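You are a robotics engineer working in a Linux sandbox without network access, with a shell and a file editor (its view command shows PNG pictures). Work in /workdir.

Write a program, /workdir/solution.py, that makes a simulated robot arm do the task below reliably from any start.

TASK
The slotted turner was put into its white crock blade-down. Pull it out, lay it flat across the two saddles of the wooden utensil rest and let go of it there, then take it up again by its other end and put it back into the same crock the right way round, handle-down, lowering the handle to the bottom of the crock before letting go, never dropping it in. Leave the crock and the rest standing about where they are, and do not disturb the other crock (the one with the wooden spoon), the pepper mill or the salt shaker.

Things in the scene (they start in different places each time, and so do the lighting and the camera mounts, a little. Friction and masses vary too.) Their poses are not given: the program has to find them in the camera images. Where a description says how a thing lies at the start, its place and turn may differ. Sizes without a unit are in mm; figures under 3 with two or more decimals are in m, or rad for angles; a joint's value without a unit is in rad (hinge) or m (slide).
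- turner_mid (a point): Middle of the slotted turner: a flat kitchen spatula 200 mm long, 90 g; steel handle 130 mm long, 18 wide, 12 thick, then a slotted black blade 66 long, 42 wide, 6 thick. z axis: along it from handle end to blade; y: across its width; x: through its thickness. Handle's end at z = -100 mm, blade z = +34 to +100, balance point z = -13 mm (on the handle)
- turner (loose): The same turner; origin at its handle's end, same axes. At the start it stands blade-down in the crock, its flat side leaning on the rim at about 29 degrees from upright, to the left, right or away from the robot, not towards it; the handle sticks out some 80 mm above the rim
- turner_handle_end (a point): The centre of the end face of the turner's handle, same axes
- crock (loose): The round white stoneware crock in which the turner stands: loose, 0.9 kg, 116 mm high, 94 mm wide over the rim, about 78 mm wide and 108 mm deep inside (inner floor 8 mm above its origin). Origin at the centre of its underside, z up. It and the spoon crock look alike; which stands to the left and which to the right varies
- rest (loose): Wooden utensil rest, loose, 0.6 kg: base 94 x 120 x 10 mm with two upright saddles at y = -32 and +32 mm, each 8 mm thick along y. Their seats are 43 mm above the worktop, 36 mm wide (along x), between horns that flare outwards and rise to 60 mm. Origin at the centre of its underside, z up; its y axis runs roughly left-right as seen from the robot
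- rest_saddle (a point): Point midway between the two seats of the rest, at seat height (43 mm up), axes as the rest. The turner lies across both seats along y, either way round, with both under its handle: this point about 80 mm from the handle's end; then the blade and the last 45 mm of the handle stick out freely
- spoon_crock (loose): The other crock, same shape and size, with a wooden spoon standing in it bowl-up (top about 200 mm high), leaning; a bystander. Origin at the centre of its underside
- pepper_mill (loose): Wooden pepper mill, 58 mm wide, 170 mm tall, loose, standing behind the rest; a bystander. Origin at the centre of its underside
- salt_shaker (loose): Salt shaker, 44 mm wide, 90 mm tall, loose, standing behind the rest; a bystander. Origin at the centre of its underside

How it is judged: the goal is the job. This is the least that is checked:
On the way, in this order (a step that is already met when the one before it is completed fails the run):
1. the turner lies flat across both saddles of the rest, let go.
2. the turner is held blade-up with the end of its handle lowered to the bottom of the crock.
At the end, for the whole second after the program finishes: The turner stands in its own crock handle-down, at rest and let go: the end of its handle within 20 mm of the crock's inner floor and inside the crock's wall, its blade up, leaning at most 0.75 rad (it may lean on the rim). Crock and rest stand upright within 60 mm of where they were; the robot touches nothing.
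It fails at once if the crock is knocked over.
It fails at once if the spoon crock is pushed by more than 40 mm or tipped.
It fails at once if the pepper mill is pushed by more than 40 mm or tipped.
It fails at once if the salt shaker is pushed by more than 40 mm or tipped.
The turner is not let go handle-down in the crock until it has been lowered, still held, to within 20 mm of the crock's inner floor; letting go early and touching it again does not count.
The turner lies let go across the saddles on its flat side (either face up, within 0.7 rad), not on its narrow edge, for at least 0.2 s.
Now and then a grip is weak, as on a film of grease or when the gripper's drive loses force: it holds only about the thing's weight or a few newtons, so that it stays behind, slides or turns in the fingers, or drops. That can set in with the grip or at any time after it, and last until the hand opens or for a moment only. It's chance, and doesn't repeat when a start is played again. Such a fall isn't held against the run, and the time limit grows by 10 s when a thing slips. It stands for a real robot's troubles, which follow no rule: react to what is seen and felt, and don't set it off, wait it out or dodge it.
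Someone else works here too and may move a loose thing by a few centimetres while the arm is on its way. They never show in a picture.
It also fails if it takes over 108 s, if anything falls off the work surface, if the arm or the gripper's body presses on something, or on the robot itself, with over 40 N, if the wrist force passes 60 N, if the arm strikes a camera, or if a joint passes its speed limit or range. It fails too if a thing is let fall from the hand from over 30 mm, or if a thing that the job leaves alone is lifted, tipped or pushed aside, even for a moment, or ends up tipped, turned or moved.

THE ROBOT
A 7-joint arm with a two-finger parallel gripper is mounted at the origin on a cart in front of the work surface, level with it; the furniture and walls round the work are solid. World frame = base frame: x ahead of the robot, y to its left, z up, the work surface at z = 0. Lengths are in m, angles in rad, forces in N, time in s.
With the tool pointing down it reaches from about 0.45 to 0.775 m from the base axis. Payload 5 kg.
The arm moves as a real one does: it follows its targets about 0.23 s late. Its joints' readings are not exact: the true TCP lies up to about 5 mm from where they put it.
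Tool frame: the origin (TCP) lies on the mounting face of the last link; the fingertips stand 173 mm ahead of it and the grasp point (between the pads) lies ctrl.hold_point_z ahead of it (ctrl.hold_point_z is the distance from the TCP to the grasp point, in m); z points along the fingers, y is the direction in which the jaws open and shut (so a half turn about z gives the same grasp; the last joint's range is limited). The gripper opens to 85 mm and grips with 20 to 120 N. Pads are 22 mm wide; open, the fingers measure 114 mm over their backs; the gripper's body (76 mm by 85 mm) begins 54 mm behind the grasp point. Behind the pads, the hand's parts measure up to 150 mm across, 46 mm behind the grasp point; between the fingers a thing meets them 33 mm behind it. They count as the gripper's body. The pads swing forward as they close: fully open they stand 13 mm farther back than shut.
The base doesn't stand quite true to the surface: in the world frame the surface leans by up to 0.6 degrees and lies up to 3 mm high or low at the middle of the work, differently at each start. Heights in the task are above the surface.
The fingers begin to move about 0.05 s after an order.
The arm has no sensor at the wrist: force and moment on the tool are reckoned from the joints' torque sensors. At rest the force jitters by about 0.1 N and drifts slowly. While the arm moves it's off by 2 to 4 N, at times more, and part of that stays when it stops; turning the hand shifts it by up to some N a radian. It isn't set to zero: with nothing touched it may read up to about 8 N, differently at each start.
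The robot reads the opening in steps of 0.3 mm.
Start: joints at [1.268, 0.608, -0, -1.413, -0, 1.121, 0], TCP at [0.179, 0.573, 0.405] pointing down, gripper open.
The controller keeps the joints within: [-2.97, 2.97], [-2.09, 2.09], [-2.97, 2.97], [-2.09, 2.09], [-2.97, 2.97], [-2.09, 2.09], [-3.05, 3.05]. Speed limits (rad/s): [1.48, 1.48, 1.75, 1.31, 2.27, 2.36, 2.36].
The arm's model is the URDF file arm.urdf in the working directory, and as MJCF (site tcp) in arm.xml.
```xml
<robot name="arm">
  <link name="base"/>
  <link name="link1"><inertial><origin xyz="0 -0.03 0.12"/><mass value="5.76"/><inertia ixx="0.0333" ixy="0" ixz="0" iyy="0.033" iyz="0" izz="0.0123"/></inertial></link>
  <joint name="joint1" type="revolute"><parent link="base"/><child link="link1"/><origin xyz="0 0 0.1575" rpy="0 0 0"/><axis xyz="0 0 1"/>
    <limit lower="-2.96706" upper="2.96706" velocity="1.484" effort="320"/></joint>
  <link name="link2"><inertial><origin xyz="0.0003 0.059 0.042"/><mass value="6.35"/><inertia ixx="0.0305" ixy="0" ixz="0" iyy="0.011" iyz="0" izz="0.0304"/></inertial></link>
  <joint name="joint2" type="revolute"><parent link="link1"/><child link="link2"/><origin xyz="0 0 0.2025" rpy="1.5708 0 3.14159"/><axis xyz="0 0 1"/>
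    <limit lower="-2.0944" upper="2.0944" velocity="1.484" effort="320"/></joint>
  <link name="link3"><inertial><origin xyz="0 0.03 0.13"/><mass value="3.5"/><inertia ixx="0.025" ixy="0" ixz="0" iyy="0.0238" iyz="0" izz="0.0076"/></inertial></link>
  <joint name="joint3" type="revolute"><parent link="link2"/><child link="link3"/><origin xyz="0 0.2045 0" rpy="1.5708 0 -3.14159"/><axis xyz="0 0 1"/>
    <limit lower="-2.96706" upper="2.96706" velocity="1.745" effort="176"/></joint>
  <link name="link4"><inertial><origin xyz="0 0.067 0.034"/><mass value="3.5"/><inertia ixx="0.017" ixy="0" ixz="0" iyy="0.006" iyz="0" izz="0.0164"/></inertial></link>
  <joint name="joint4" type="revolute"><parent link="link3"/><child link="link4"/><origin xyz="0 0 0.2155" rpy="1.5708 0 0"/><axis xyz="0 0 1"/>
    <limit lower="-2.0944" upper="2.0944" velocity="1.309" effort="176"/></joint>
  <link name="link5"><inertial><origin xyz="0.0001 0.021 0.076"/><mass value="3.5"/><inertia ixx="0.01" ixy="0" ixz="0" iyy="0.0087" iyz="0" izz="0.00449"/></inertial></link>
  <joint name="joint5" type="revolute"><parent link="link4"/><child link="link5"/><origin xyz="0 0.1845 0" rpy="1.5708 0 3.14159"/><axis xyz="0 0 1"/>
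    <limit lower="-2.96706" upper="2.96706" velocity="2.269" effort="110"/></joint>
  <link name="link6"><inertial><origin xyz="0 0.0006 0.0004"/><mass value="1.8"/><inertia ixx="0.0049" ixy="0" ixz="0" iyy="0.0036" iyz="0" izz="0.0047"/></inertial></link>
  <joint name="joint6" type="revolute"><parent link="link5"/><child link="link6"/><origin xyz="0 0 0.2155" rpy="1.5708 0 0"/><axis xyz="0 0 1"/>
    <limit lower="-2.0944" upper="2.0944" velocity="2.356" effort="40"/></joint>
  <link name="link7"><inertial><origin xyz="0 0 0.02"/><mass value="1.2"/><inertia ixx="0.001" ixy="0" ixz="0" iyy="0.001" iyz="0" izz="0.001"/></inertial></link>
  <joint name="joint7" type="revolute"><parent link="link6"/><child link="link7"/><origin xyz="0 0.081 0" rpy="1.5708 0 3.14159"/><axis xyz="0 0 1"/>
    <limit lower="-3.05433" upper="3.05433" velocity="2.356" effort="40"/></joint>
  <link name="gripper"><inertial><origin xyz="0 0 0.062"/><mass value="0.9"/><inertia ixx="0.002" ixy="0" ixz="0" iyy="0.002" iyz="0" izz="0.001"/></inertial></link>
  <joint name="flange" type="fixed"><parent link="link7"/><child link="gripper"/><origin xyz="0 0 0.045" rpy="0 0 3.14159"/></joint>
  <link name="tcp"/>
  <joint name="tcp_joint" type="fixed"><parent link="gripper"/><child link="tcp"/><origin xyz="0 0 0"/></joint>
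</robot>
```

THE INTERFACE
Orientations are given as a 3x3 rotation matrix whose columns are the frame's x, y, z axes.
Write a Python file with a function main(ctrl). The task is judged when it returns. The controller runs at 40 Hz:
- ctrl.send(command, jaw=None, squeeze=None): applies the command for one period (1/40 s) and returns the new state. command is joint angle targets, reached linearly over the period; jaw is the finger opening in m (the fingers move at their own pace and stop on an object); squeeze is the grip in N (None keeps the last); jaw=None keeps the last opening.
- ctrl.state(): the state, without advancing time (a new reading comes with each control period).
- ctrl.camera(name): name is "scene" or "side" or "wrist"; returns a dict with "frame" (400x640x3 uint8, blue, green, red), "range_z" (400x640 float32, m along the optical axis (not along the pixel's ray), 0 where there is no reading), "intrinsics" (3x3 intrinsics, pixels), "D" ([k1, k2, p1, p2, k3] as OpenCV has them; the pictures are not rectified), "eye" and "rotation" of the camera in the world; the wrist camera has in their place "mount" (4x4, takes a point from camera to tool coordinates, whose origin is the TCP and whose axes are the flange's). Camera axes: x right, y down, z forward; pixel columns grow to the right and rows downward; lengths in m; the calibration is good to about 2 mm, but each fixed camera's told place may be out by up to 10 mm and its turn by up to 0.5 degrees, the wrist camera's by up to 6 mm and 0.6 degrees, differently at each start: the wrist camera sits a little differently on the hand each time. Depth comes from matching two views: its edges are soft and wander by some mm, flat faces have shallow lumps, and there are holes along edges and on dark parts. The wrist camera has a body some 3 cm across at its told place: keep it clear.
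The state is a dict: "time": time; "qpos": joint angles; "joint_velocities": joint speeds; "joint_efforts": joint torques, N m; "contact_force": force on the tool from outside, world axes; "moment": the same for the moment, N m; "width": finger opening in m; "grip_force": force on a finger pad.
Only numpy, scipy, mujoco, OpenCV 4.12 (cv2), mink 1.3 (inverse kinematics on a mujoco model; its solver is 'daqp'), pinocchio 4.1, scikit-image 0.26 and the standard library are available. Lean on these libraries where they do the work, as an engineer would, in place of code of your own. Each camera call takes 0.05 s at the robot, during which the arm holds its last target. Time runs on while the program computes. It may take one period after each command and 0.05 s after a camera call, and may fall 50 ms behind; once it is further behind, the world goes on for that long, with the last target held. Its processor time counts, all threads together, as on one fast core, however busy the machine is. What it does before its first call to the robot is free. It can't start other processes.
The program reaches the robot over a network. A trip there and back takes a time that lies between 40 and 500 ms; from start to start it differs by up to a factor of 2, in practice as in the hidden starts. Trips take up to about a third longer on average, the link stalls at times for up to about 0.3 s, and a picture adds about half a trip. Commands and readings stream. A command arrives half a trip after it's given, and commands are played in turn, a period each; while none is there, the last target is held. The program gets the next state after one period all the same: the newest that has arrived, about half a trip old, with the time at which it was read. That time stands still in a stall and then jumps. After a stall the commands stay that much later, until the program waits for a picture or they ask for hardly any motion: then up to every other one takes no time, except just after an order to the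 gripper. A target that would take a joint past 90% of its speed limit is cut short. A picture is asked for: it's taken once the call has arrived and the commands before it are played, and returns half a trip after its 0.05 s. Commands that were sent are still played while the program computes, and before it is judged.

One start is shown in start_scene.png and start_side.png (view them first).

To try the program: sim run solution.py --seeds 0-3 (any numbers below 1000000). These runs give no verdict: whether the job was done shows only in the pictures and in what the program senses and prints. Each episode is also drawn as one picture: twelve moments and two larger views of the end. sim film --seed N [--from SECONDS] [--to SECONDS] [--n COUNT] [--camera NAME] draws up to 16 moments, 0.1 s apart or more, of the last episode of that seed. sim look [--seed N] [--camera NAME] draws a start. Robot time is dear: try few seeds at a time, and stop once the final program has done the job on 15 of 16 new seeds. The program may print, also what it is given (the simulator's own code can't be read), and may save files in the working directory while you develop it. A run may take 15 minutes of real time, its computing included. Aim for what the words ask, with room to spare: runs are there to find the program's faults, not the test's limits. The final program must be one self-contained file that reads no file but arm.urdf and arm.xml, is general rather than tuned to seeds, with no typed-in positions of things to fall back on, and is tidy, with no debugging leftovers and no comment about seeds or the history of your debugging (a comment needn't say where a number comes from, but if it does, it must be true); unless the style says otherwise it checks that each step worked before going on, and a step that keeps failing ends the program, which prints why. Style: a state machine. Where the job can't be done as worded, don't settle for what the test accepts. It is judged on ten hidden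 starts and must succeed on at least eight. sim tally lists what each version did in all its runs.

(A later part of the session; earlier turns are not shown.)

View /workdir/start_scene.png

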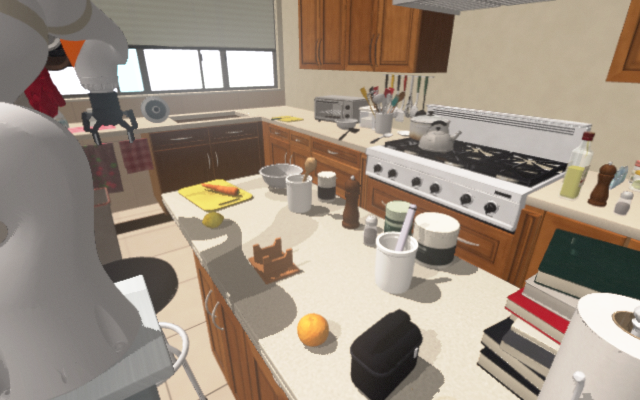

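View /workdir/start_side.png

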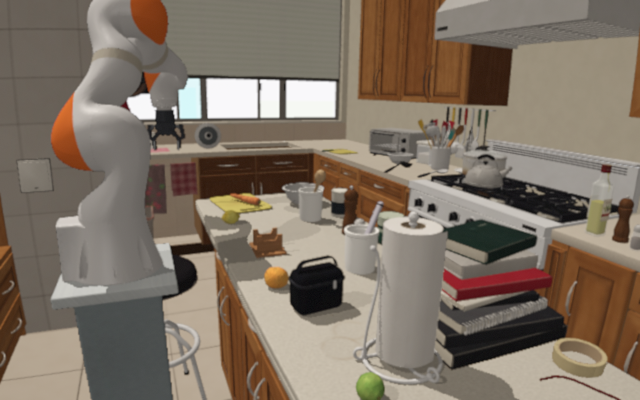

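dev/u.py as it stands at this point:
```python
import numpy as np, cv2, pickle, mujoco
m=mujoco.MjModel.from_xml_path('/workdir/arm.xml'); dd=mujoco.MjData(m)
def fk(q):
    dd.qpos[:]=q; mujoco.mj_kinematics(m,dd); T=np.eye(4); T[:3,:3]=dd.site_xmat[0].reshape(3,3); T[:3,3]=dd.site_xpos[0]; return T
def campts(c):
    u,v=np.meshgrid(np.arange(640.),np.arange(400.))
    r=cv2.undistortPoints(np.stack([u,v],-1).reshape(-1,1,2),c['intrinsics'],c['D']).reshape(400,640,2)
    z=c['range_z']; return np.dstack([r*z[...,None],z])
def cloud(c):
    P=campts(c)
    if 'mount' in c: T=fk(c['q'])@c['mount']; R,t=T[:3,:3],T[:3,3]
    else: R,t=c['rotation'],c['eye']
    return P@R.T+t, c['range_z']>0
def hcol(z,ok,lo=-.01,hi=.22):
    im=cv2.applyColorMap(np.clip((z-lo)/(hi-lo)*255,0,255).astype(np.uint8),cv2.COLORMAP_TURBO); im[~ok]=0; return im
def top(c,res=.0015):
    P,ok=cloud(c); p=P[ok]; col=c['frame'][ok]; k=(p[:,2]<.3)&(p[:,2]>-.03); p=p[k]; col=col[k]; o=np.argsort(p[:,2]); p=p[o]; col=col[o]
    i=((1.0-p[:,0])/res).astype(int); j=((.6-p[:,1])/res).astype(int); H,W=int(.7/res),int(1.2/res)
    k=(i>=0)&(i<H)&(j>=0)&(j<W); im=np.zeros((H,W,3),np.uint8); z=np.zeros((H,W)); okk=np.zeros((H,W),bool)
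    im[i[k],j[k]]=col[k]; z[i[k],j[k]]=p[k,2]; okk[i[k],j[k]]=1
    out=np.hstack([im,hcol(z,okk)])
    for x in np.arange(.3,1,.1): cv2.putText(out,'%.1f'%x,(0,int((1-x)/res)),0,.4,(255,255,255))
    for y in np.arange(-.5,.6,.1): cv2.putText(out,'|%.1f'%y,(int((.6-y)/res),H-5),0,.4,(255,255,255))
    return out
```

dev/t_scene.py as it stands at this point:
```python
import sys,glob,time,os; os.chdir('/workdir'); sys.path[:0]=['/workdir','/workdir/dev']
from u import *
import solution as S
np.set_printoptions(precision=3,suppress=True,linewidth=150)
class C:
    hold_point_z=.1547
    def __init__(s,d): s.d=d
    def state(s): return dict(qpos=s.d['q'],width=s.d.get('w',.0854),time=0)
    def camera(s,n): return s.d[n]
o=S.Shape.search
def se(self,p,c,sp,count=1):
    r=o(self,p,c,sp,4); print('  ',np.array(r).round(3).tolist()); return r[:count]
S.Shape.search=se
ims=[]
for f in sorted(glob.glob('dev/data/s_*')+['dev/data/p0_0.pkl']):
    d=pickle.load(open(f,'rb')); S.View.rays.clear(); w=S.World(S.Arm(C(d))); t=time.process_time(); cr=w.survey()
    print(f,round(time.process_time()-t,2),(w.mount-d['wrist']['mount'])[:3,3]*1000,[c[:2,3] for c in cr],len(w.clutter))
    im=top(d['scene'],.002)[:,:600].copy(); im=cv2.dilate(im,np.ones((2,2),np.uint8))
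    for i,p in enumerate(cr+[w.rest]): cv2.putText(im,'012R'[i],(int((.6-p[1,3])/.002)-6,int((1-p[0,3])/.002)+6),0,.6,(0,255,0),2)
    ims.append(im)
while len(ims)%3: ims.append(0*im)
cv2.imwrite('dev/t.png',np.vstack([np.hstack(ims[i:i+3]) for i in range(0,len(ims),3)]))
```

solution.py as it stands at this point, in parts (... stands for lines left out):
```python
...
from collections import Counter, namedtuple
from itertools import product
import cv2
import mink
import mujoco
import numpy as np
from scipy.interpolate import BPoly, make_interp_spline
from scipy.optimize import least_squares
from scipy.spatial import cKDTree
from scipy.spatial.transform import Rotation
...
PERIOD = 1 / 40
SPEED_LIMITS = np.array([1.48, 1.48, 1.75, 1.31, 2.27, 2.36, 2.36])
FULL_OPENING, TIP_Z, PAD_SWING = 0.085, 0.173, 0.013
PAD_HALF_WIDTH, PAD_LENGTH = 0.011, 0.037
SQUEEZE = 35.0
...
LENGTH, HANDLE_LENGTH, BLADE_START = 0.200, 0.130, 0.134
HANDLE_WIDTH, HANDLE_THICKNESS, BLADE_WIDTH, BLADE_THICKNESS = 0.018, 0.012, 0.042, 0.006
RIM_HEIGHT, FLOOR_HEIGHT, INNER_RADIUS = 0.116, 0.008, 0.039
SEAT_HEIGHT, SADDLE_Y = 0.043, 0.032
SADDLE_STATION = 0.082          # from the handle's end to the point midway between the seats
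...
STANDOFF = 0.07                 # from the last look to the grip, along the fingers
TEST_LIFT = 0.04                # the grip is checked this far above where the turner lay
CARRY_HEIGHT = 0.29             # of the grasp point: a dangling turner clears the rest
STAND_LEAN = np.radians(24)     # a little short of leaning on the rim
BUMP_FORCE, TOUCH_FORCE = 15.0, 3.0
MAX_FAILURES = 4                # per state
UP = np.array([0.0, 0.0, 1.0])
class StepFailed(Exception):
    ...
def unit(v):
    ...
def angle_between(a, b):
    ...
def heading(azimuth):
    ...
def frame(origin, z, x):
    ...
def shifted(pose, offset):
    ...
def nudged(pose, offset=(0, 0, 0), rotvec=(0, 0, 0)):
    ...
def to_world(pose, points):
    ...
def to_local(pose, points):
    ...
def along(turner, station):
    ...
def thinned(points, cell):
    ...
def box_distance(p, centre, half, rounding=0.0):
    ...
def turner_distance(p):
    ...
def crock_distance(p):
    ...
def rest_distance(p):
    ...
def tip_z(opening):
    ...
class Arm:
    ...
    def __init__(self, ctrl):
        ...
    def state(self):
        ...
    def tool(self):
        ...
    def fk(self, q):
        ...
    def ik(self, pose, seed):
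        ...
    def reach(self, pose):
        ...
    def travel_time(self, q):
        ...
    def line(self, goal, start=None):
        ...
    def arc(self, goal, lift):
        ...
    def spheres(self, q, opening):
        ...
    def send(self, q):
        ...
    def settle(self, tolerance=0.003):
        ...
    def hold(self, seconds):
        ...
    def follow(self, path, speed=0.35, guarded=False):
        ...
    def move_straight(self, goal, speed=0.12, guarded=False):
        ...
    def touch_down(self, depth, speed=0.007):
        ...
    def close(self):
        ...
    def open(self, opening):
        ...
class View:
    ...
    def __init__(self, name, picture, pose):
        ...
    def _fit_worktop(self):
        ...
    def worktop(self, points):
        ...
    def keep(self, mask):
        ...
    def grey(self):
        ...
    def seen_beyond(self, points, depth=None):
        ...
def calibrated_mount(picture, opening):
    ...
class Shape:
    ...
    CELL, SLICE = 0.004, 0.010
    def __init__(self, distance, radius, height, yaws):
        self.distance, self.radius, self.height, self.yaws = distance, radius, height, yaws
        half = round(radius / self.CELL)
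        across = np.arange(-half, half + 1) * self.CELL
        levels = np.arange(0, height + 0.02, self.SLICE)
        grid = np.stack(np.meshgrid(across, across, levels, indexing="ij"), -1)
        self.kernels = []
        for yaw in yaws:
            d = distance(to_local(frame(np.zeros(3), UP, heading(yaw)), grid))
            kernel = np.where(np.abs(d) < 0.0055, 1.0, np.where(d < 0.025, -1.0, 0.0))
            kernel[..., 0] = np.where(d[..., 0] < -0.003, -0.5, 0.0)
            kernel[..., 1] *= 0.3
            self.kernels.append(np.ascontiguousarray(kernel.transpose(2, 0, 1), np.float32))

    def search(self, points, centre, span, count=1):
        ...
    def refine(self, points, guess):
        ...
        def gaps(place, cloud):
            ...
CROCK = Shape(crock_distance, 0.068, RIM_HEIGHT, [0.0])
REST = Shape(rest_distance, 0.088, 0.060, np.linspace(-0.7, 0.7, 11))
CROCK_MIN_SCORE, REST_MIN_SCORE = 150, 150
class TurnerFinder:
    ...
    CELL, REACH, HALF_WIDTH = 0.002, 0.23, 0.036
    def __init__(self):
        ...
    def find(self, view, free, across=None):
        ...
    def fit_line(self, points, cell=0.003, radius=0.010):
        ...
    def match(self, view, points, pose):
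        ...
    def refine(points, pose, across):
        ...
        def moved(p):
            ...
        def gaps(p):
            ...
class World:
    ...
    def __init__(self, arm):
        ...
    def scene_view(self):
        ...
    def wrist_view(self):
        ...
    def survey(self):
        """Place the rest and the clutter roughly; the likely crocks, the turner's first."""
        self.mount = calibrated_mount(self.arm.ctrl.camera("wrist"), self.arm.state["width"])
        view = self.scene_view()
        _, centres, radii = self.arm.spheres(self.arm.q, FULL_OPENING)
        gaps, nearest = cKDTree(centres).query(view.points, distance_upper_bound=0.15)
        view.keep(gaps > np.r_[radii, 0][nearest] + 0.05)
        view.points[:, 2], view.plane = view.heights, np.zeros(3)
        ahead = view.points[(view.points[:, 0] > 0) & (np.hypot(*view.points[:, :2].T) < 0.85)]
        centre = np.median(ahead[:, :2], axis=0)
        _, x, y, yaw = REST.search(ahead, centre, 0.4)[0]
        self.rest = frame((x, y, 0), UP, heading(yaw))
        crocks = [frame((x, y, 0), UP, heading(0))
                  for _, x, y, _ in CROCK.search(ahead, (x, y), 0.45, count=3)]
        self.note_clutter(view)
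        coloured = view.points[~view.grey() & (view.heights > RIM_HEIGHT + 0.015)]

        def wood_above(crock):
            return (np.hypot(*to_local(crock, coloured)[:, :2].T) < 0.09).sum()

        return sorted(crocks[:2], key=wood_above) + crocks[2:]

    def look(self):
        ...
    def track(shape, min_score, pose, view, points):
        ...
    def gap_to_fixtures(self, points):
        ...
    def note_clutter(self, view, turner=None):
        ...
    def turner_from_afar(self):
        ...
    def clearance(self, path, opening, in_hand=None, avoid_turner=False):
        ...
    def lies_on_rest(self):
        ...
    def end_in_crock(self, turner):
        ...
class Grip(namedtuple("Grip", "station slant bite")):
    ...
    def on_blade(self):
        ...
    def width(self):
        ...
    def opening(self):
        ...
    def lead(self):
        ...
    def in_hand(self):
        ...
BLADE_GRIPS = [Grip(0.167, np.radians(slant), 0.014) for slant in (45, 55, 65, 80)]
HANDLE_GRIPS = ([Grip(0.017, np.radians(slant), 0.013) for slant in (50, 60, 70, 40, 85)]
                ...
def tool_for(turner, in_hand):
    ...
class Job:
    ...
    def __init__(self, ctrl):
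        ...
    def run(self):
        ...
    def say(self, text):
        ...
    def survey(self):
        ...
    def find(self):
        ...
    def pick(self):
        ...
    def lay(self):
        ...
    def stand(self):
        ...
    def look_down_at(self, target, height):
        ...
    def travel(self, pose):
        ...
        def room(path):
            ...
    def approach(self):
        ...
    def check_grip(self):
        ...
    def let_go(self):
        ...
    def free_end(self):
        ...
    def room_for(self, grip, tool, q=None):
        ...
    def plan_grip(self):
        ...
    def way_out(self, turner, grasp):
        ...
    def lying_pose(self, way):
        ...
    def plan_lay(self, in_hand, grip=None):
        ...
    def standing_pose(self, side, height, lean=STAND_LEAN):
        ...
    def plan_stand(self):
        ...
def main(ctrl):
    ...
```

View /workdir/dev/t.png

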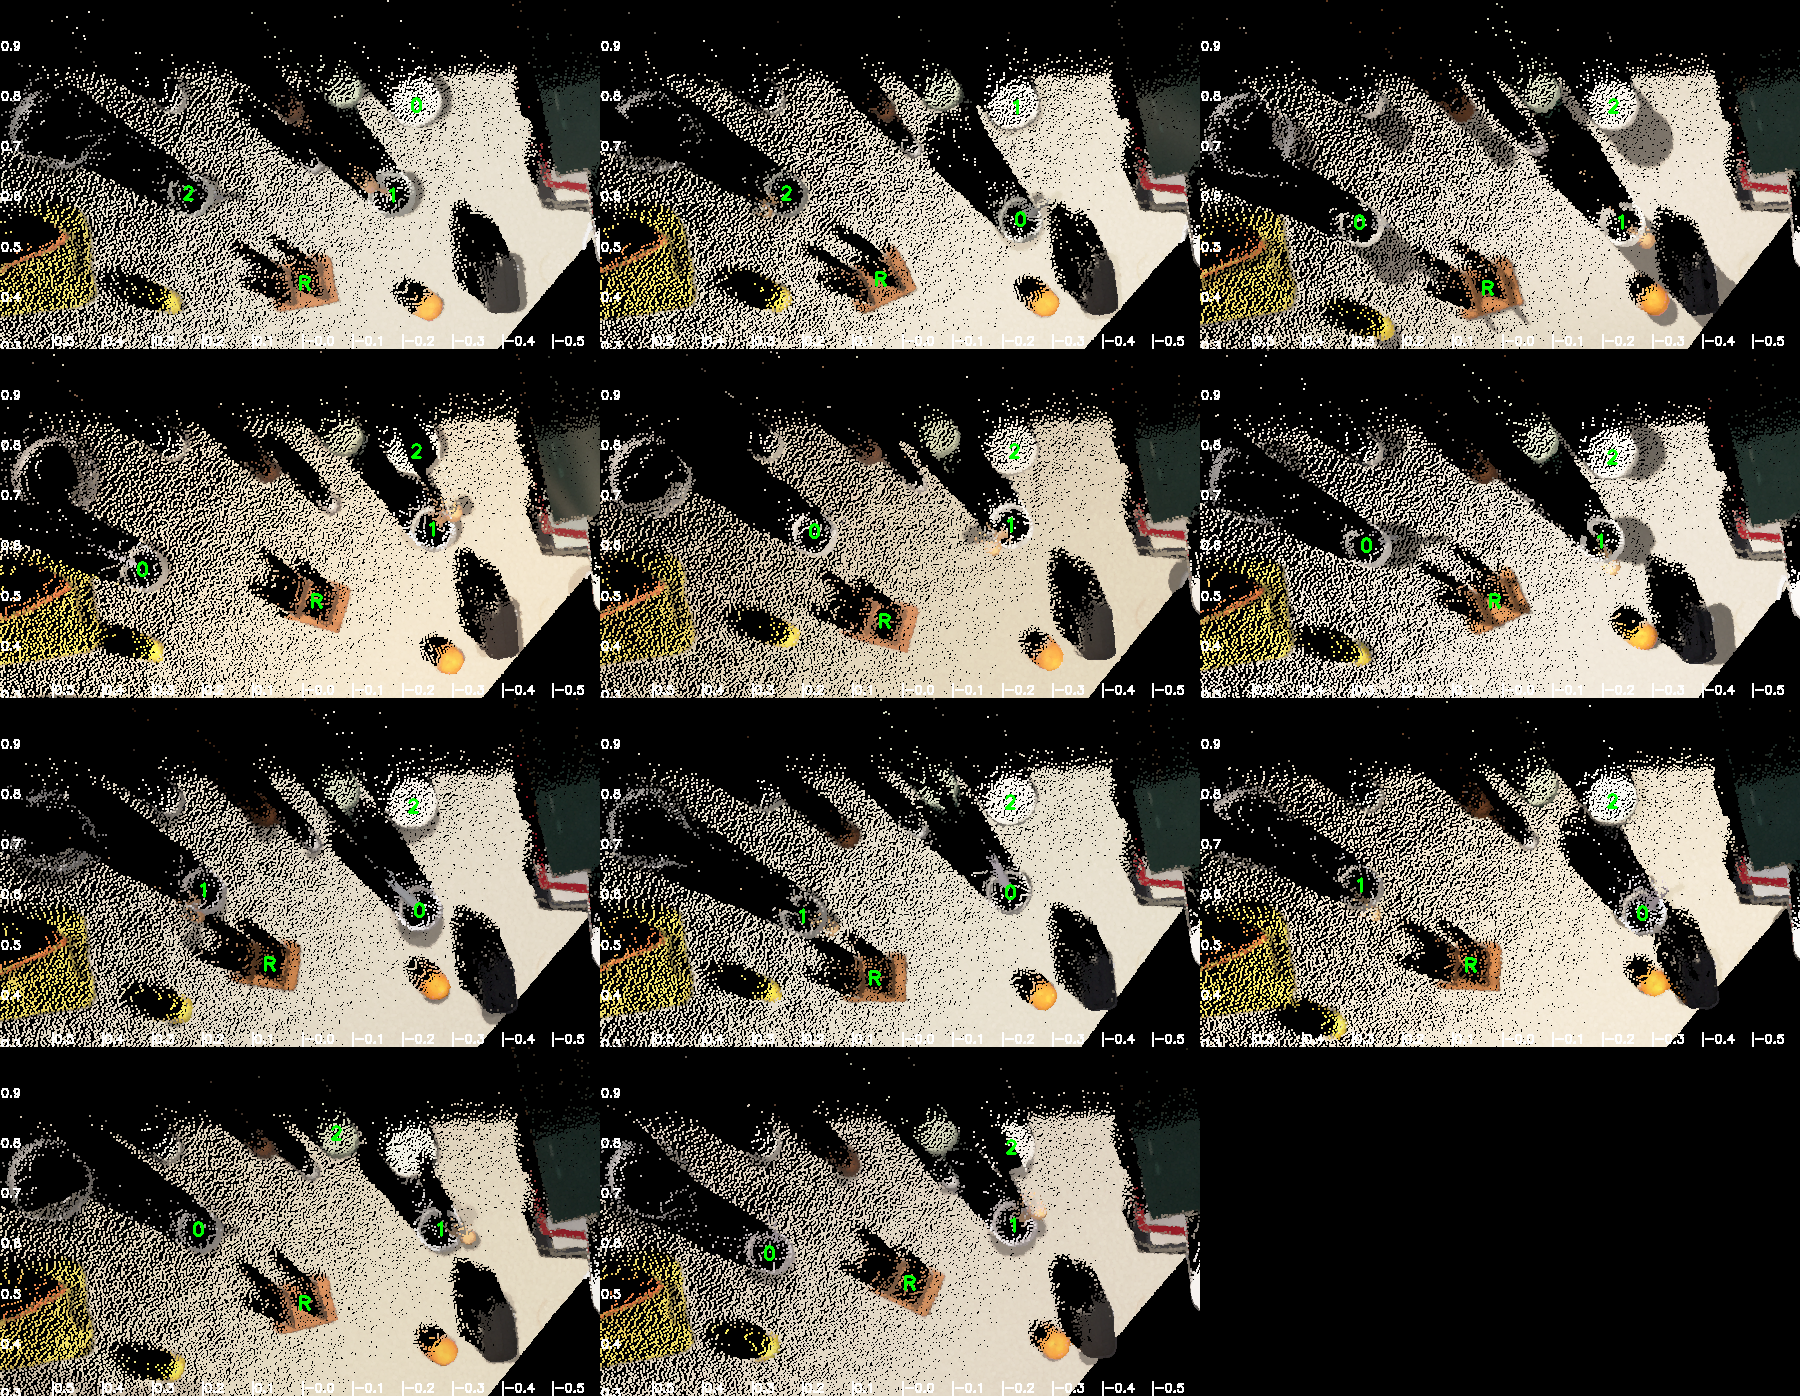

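```bash
cd /workdir; python - <<'E'
s=open('solution.py').read()
s=s.replace("np.where(d < 0.025, -1.0, 0.0))","np.where(d < 0.04, -1.0, 0.0))")
s=s.replace("(np.hypot(*view.points[:, :2].T) < 0.85)]","(np.hypot(*view.points[:, :2].T) < 0.81)]")
open('solution.py','w').write(s)
E
python dev/t_scene.py | grep -B1 pkl | cut -c1-150 | head -40
cat > dev/rec.py <<'E'
"""Runs solution.py with recording (development only)."""
import sys, pickle, os, time, numpy as np
sys.path.insert(0,'/workdir')
import solution as S
np.set_printoptions(precision=1,suppress=True,linewidth=170)
class Rec:
    def __init__(s,c): s.c=c; s.hold_point_z=c.hold_point_z; s.log=[]; s.last=None; s.hook=None
    def state(s): return s.c.state()
    def send(s,q,jaw=None,squeeze=None):
        if s.hook: jaw,squeeze=s.hook(q,jaw,squeeze)
        r=s.c.send(q,jaw=jaw,squeeze=squeeze); s.log.append((np.array(q),jaw,r)); return r
    def camera(s,n):
        p=s.c.camera(n); s.last=(n,p,s.c.state()); s.pics.append(s.last); return p
def run(ctrl,setup=None):
    r=Rec(ctrl); r.pics=[]; looks=[]; job=S.Job(r); w=job.world; a=job.arm
    scores=[]
    os_=S.Shape.search
    def se(self,*k,**kw):
        o=os_(self,*k,**kw); scores.append(('C' if self is S.CROCK else 'R')+'%d'%o[0][0]); return o
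    S.Shape.search=se
    ol=w.look
    def snap(): return {k:getattr(w,k) for k in ('mount','crock','rest','turner','in_hand','clutter','plane')}
    def look(*k,**kw):
        b=snap(); scores.clear(); T=ol(*k,**kw); st=r.last[2]
        looks.append(dict(pic=r.last[1],state=st,before=b,after=snap(),found=T,q=a.q))
        t='None'
        if T is not None:
            if w.in_hand is not None:
                G=np.linalg.inv(a.tool)@T; d=G[:3,2]*job.grip.lead
                t='held a=%.1f yawy=%.1f gp=%s'%(np.degrees(np.arctan2(d[0],d[2])),np.degrees(d[1]),S.to_local(G,a.grasp_point)*1000)
            else: t='free o=%s ax=%s roll=%.2f'%(T[:3,3]*1000,np.round(T[:3,2],2).tolist(),T[2,1])
        print('   look %d t=%.1f'%(len(looks)-1,st['time']),scores,'C',None if w.crock is None else w.crock[:3,3]*1000,'R',w.rest[:3,3]*1000,'%.1f'%np.degrees(np.arctan2(w.rest[1,0],w.rest[0,0])),t,'w=%.1f g=%.0f'%(st['width']*1000,st['grip_force']))
        return T
    w.look=look
    ot=a.touch_down
    def td(*k,**kw):
        z=a.tool[2,3]; i=len(r.log); o=ot(*k,**kw); F=np.array([l[2]['contact_force'][2] for l in r.log[i:]]); F-=F[0]
        print('   touch',o,'after %.1f mm'%((z-a.tool[2,3])*1000),F[::4]); return o
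    a.touch_down=td
    if setup: setup(job,r)
    try: job.run()
    finally:
        name='/workdir/dev/data/r_%.4f.pkl'%[p for p in r.pics if p[0]=='scene'][0][1]['eye'][0]
        print(name,job.grip); pickle.dump(dict(looks=looks,log=r.log,scene=[p for p in r.pics if p[0]=='scene'],first=r.pics[0]),open(name,'wb'))
def main(ctrl): run(ctrl)
E
cat > dev/show.py <<'E'
import sys,os; os.chdir('/workdir'); sys.path[:0]=['/workdir','/workdir/dev']
from u import *
import solution as S
def overlay(L,found=None,after=None):
    p=L['pic']; im=(255*(p['frame']/255)**.7).astype(np.uint8); A=after or L['after']; cam=fk(L['state']['qpos'])@A['mount']
    def poly(T,pts,col):
        l=S.to_local(cam,S.to_world(T,np.array(pts,float)))
        if l[:,2].min()<.02 or np.abs(l[:,:2]/l[:,2:]).max()>3: return
        uv=cv2.projectPoints(l,np.zeros(3),np.zeros(3),p['intrinsics'],p['D'])[0]; cv2.polylines(im,[np.int32(uv*8)],True,col,1,cv2.LINE_AA,3)
    T=L['found'] if after is None else found
    if T is not None:
        poly(T,[(0,-.009,0),(0,.009,0),(0,.009,.13),(0,-.009,.13)],(0,255,0)); poly(T,[(0,-.021,.134),(0,.021,.134),(0,.021,.2),(0,-.021,.2)],(0,255,255))
    if A['crock'] is not None: poly(A['crock'],[(.047*np.cos(a),.047*np.sin(a),.116) for a in np.arange(0,6.28,.2)],(0,0,255))
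    poly(A['rest'],[(.047,.06,.01),(-.047,.06,.01),(-.047,-.06,.01),(.047,-.06,.01)],(255,0,0))
    for y in (-.032,.032): poly(A['rest'],[(-.025,y,.06),(-.018,y,.043),(.018,y,.043),(.025,y,.06)],(255,0,0))
    return im
def sheet(ims,f='dev/t.png',n=3):
    ims=list(ims)
    while len(ims)%n: ims.append(0*ims[0])
    cv2.imwrite(f,np.vstack([np.hstack(ims[i:i+n]) for i in range(0,len(ims),n)]))
if __name__=='__main__':
    d=pickle.load(open('dev/data/r_%s.pkl'%sys.argv[1],'rb')); ims=[]
    idx=[int(a) for a in sys.argv[2:]] or range(len(d['looks']))
    for i in idx:
        im=overlay(d['looks'][i]); cv2.putText(im,str(i),(5,25),0,.9,(255,0,255),2); ims.append(im)
    sheet(ims)
E
sim run dev/rec.py --seeds 0
```

```text
   [[420.0, 0.61, -0.186, 0.0], [364.0, 0.614, 0.222, 0.0], [298.6, 0.79, -0.23, 0.0], [140.6, 0.422, -0.398, 0.0]]
dev/data/p0_0.pkl 0.39 [ 4.494 -1.863  1.799] [array([0.614, 0.222]), array([ 0.61 , -0.186]), array([ 0.79, -0.23])] 3274
--
   [[451.4, 0.562, -0.24, 0.0], [336.4, 0.614, 0.228, 0.0], [280.7, 0.786, -0.224, 0.0], [177.0, 0.83, -0.084, 0.0]]
dev/data/s_0.0977.pkl 0.37 [1.317 1.833 1.67 ] [array([ 0.562, -0.24 ]), array([0.614, 0.228]), array([ 0.786, -0.224])] 3387
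--
   [[414.0, 0.557, -0.247, 0.0], [346.7, 0.553, 0.281, 0.0], [297.1, 0.785, -0.227, 0.0], [143.6, 0.825, -0.075, 0.0]]
dev/data/s_0.0996.pkl 0.36 [ 5.792 -1.437 -1.142] [array([0.553, 0.281]), array([ 0.557, -0.247]), array([ 0.785, -0.227])] 3253
--
   [[459.4, 0.638, -0.265, 0.0], [369.7, 0.558, 0.311, 0.0], [138.6, 0.834, -0.093, 0.0], [137.2, 0.43, -0.397, 0.0]]
dev/data/s_0.1042.pkl 0.37 [2.766 2.344 2.157] [array([0.558, 0.311]), array([ 0.638, -0.265]), array([ 0.834, -0.093])] 3381
--
   [[433.3, 0.647, -0.222, 0.0], [374.9, 0.635, 0.17, 0.0], [222.6, 0.795, -0.226, 0.0], [123.4, 0.447, 0.026, 0.0]]
dev/data/s_0.1051.pkl 0.36 [ 4.964  3.662 -3.121] [array([0.635, 0.17 ]), array([ 0.647, -0.222]), array([ 0.795, -0.226])] 3504
--
   [[436.5, 0.618, -0.202, 0.0], [357.4, 0.61, 0.266, 0.0], [300.2, 0.786, -0.218, 0.0], [121.4, 0.49, 0.006, 0.0]]
dev/data/s_0.1082.pkl 0.37 [ 5.601 -0.546 -0.15 ] [array([0.61 , 0.266]), array([ 0.618, -0.202]), array([ 0.786, -0.218])] 3395
--
   [[417.0, 0.578, -0.241, 0.0], [377.1, 0.618, 0.191, 0.0], [266.6, 0.782, -0.225, 0.0], [125.4, 0.466, 0.059, 0.0]]
dev/data/s_0.1124.pkl 0.37 [ 1.438 -2.257  2.184] [array([ 0.578, -0.241]), array([0.618, 0.191]), array([ 0.782, -0.225])] 3255
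--
   [[401.9, 0.609, -0.217, 0.0], [336.0, 0.565, 0.195, 0.0], [245.4, 0.793, -0.221, 0.0], [133.6, 0.745, 0.123, 0.0]]
dev/data/s_0.1150.pkl 0.36 [ 1.068 -0.299  2.389] [array([ 0.609, -0.217]), array([0.565, 0.195]), array([ 0.793, -0.221])] 3134
--
   [[458.0, 0.568, -0.285, 0.0], [345.1, 0.624, 0.279, 0.0], [134.7, 0.832, -0.073, 0.0], [129.7, 0.46, 0.055, 0.0]]
dev/data/s_0.1239.pkl 0.36 [-2.968 -1.467 -2.153] [array([ 0.568, -0.285]), array([0.624, 0.279]), array([ 0.832, -0.073])] 3148
--
   [[469.5, 0.637, -0.281, 0.0], [369.9, 0.637, 0.203, 0.0], [164.1, 0.829, -0.077, 0.0], [128.5, 0.481, -0.009, 0.0]]
dev/data/s_0.1290.pkl 0.37 [ 0.105  0.157 -4.766] [array([0.637, 0.203]), array([ 0.637, -0.281]), array([ 0.829, -0.077])] 3326
--
   [[451.7, 0.646, -0.226, 0.0], [376.2, 0.59, 0.262, 0.0], [158.4, 0.794, -0.218, 0.0], [111.2, 0.762, -0.106, 0.0]]
dev/data/s_0.1373.pkl 0.37 [ 1.595 -1.822  4.525] [array([0.59 , 0.262]), array([ 0.646, -0.226]), array([ 0.794, -0.218])] 3174
seed 0: ran (67.21 s, 2.78 s of it while the program computed)
  peaks (forces smoothed over 0.04 s; joint_speed as a share of its limit): {'wrist_N': 18.48, 'joint_speed': 0.68}
  printed:
       0.0 s  survey
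       look 0 t=3.7 ['R338'] C None R [435.3  -0.8   0.3] 11.9 None w=85.1 g=0
       look 1 t=5.5 ['C293', 'R290'] C [610.8 234.9   1.8] R [435.4  -0.7  -1.8] 11.5 free o=[606.7 160.4 186.1] ax=[0.02, 0.5, -0.87] roll=0.00 w=85.1 g=0
       5.7 s  pick
       look 2 t=7.7 ['C381', 'R368'] C [607.6 233.5   1.4] R [432.7  -3.8   1.6] 11.5 free o=[606.  157.8 186.6] ax=[-0.0, 0.5, -0.87] roll=-0.04 w=53.9 g=0
       look 3 t=11.2 ['C359', 'R395'] C [608.  233.5   1.9] R [432.6  -3.7   1.9] 11.3 held a=50.2 yawy=0.5 gp=[-4.5 -1.7 12.9] w=17.9 g=10
      11.8 s  lay
       look 4 t=14.6 ['C721', 'R79'] C [607.6 227.9   3.9] R [432.6  -3.7   1.9] 11.3 held a=42.5 yawy=0.6 gp=[-4.6 -0.6 11.1] w=17.1 g=41
      14.7 s  slip: turned 8 degrees, slid 2 mm
      14.7 s  the turner turned in the fingers: back into the crock for a new grip
      14.7 s  stand
       look 5 t=17.6 ['C60'] C [607.6 227.9   3.9] R [432.6  -3.7   1.9] 11.3 held a=42.7 yawy=0.8 gp=[4.4 1.4 9.7] w=17.1 g=41
       look 6 t=20.0 ['C464'] C [610.4 228.5   2.3] R [432.6  -3.7   1.9] 11.3 held a=42.5 yawy=-1.6 gp=[-4.4  1.5 10.1] w=17.1 g=41
       touch True after 41.3 mm [ 0.  -0.  -0.  -0.  -0.  -0.1  0.4  0.4 -0.4 -0.1  0.1  0.7  0.8  0.2 -0.3 -0.9 -0.9 -0.4 -0.3  0.  -0.4 -0.6 -0.4 -0.2 -0.6 -0.8 -1.2 -0.6 -0.4 -0.1 -0.6 -0.3 -0.5
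     -0.4 -0.1 -0.4 -0.5 -0.8 -1.1 -1.8  1.9  8.4 14.5 12.1  3. ]
       look 7 t=25.0 ['C581'] C [610.1 228.7   2.5] R [432.6  -3.7   1.9] 11.3 held a=43.4 yawy=-0.1 gp=[-4.5 -1.5 10.5] w=17.1 g=41
      26.2 s  find
       look 8 t=27.2 ['C338'] C [610.5 228.8   2.7] R [432.6  -3.7   1.9] 11.3 free o=[672.3 268.2 189.1] ax=[-0.4, -0.27, -0.88] roll=-0.01 w=53.9 g=0
      27.4 s  pick
       look 9 t=28.7 ['C377'] C [610.6 228.7   2.4] R [432.6  -3.7   1.9] 11.3 free o=[673.1 267.3 188.9] ax=[-0.42, -0.25, -0.87] roll=0.00 w=53.9 g=0
       look 10 t=32.5 ['C356'] C [610.3 228.5   2.5] R [432.6  -3.7   1.9] 11.3 held a=49.9 yawy=-0.3 gp=[-3.6 -1.4 12.5] w=17.3 g=38
      33.1 s  lay
       look 11 t=35.6 ['C733'] C [611.4 227.3   3.8] R [432.6  -3.7   1.9] 11.3 held a=50.0 yawy=0.3 gp=[-3.9 -0.3 13.3] w=17.3 g=38
       look 12 t=37.5 ['R249'] C [611.4 227.3   3.8] R [433.8  -3.6   1. ] 11.4 held a=49.9 yawy=-0.4 gp=[-3.7  0.6 12.3] w=17.3 g=38
       touch True after 5.1 mm [ 0.   0.1  0.1  0.2  0.2  0.3  0.2  0.5  0.3  1.   1.2  1.2  1.6  3.1 13.9 18.9 17.1  6.4]
      41.6 s  find
       look 13 t=42.5 ['R-5'] C [611.4 227.3   3.8] R [433.8  -3.6   1. ] 11.4 free o=[449.3 -84.2  49.6] ax=[-0.2, 0.98, 0.01] roll=-0.01 w=53.9 g=0
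      42.7 s  pick
       look 14 t=50.6 ['R-9'] C [611.4 227.3   3.8] R [433.8  -3.6   1. ] 11.4 free o=[448.7 -81.3  47.4] ax=[-0.21, 0.98, 0.01] roll=0.01 w=78.0 g=0
       look 15 t=54.2 ['R224'] C [611.4 227.3   3.8] R [432.6  -3.5  -0.4] 11.7 held a=44.8 yawy=-0.8 gp=[  1.6  -0.1 170.2] w=41.2 g=40
      55.4 s  stand
       look 16 t=57.8 ['C202'] C [612.1 227.4   1.7] R [432.6  -3.5  -0.4] 11.7 held a=44.8 yawy=1.3 gp=[ -1.2   2.1 171.7] w=41.2 g=39
       look 17 t=60.3 ['C620'] C [610.7 228.1   2.1] R [432.6  -3.5  -0.4] 11.7 held a=44.9 yawy=-0.8 gp=[ -1.2  -0.1 170.8] w=41.2 g=39
       touch True after 4.8 mm [ 0.   0.  -0.1 -0.1 -0.2 -0.1 -0.3 -0.2  0.  -0.2  0.1  0.2  0.4  2.8  5.8  8.9 12.5  9.5]
       look 18 t=63.5 ['C620'] C [610.7 227.9   2.3] R [432.6  -3.5  -0.4] 11.7 held a=45.3 yawy=-0.9 gp=[ -1.3  -0.  171. ] w=41.2 g=40
      64.7 s  find
       look 19 t=65.6 ['C467'] C [611.3 227.8   2.4] R [432.6  -3.5  -0.4] 11.7 free o=[586.4 215.3  13.1] ax=[0.45, 0.25, 0.86] roll=0.03 w=78.0 g=0
      65.8 s  done: the turner stands handle-down in its crock
    /workdir/dev/data/r_0.1151.pkl Grip(station=0.167, slant=np.float64(0.7853981633974483), bite=0.014)
seed 0 drawn, picture: /workdir/pics/film_14_0.png
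1 run
```

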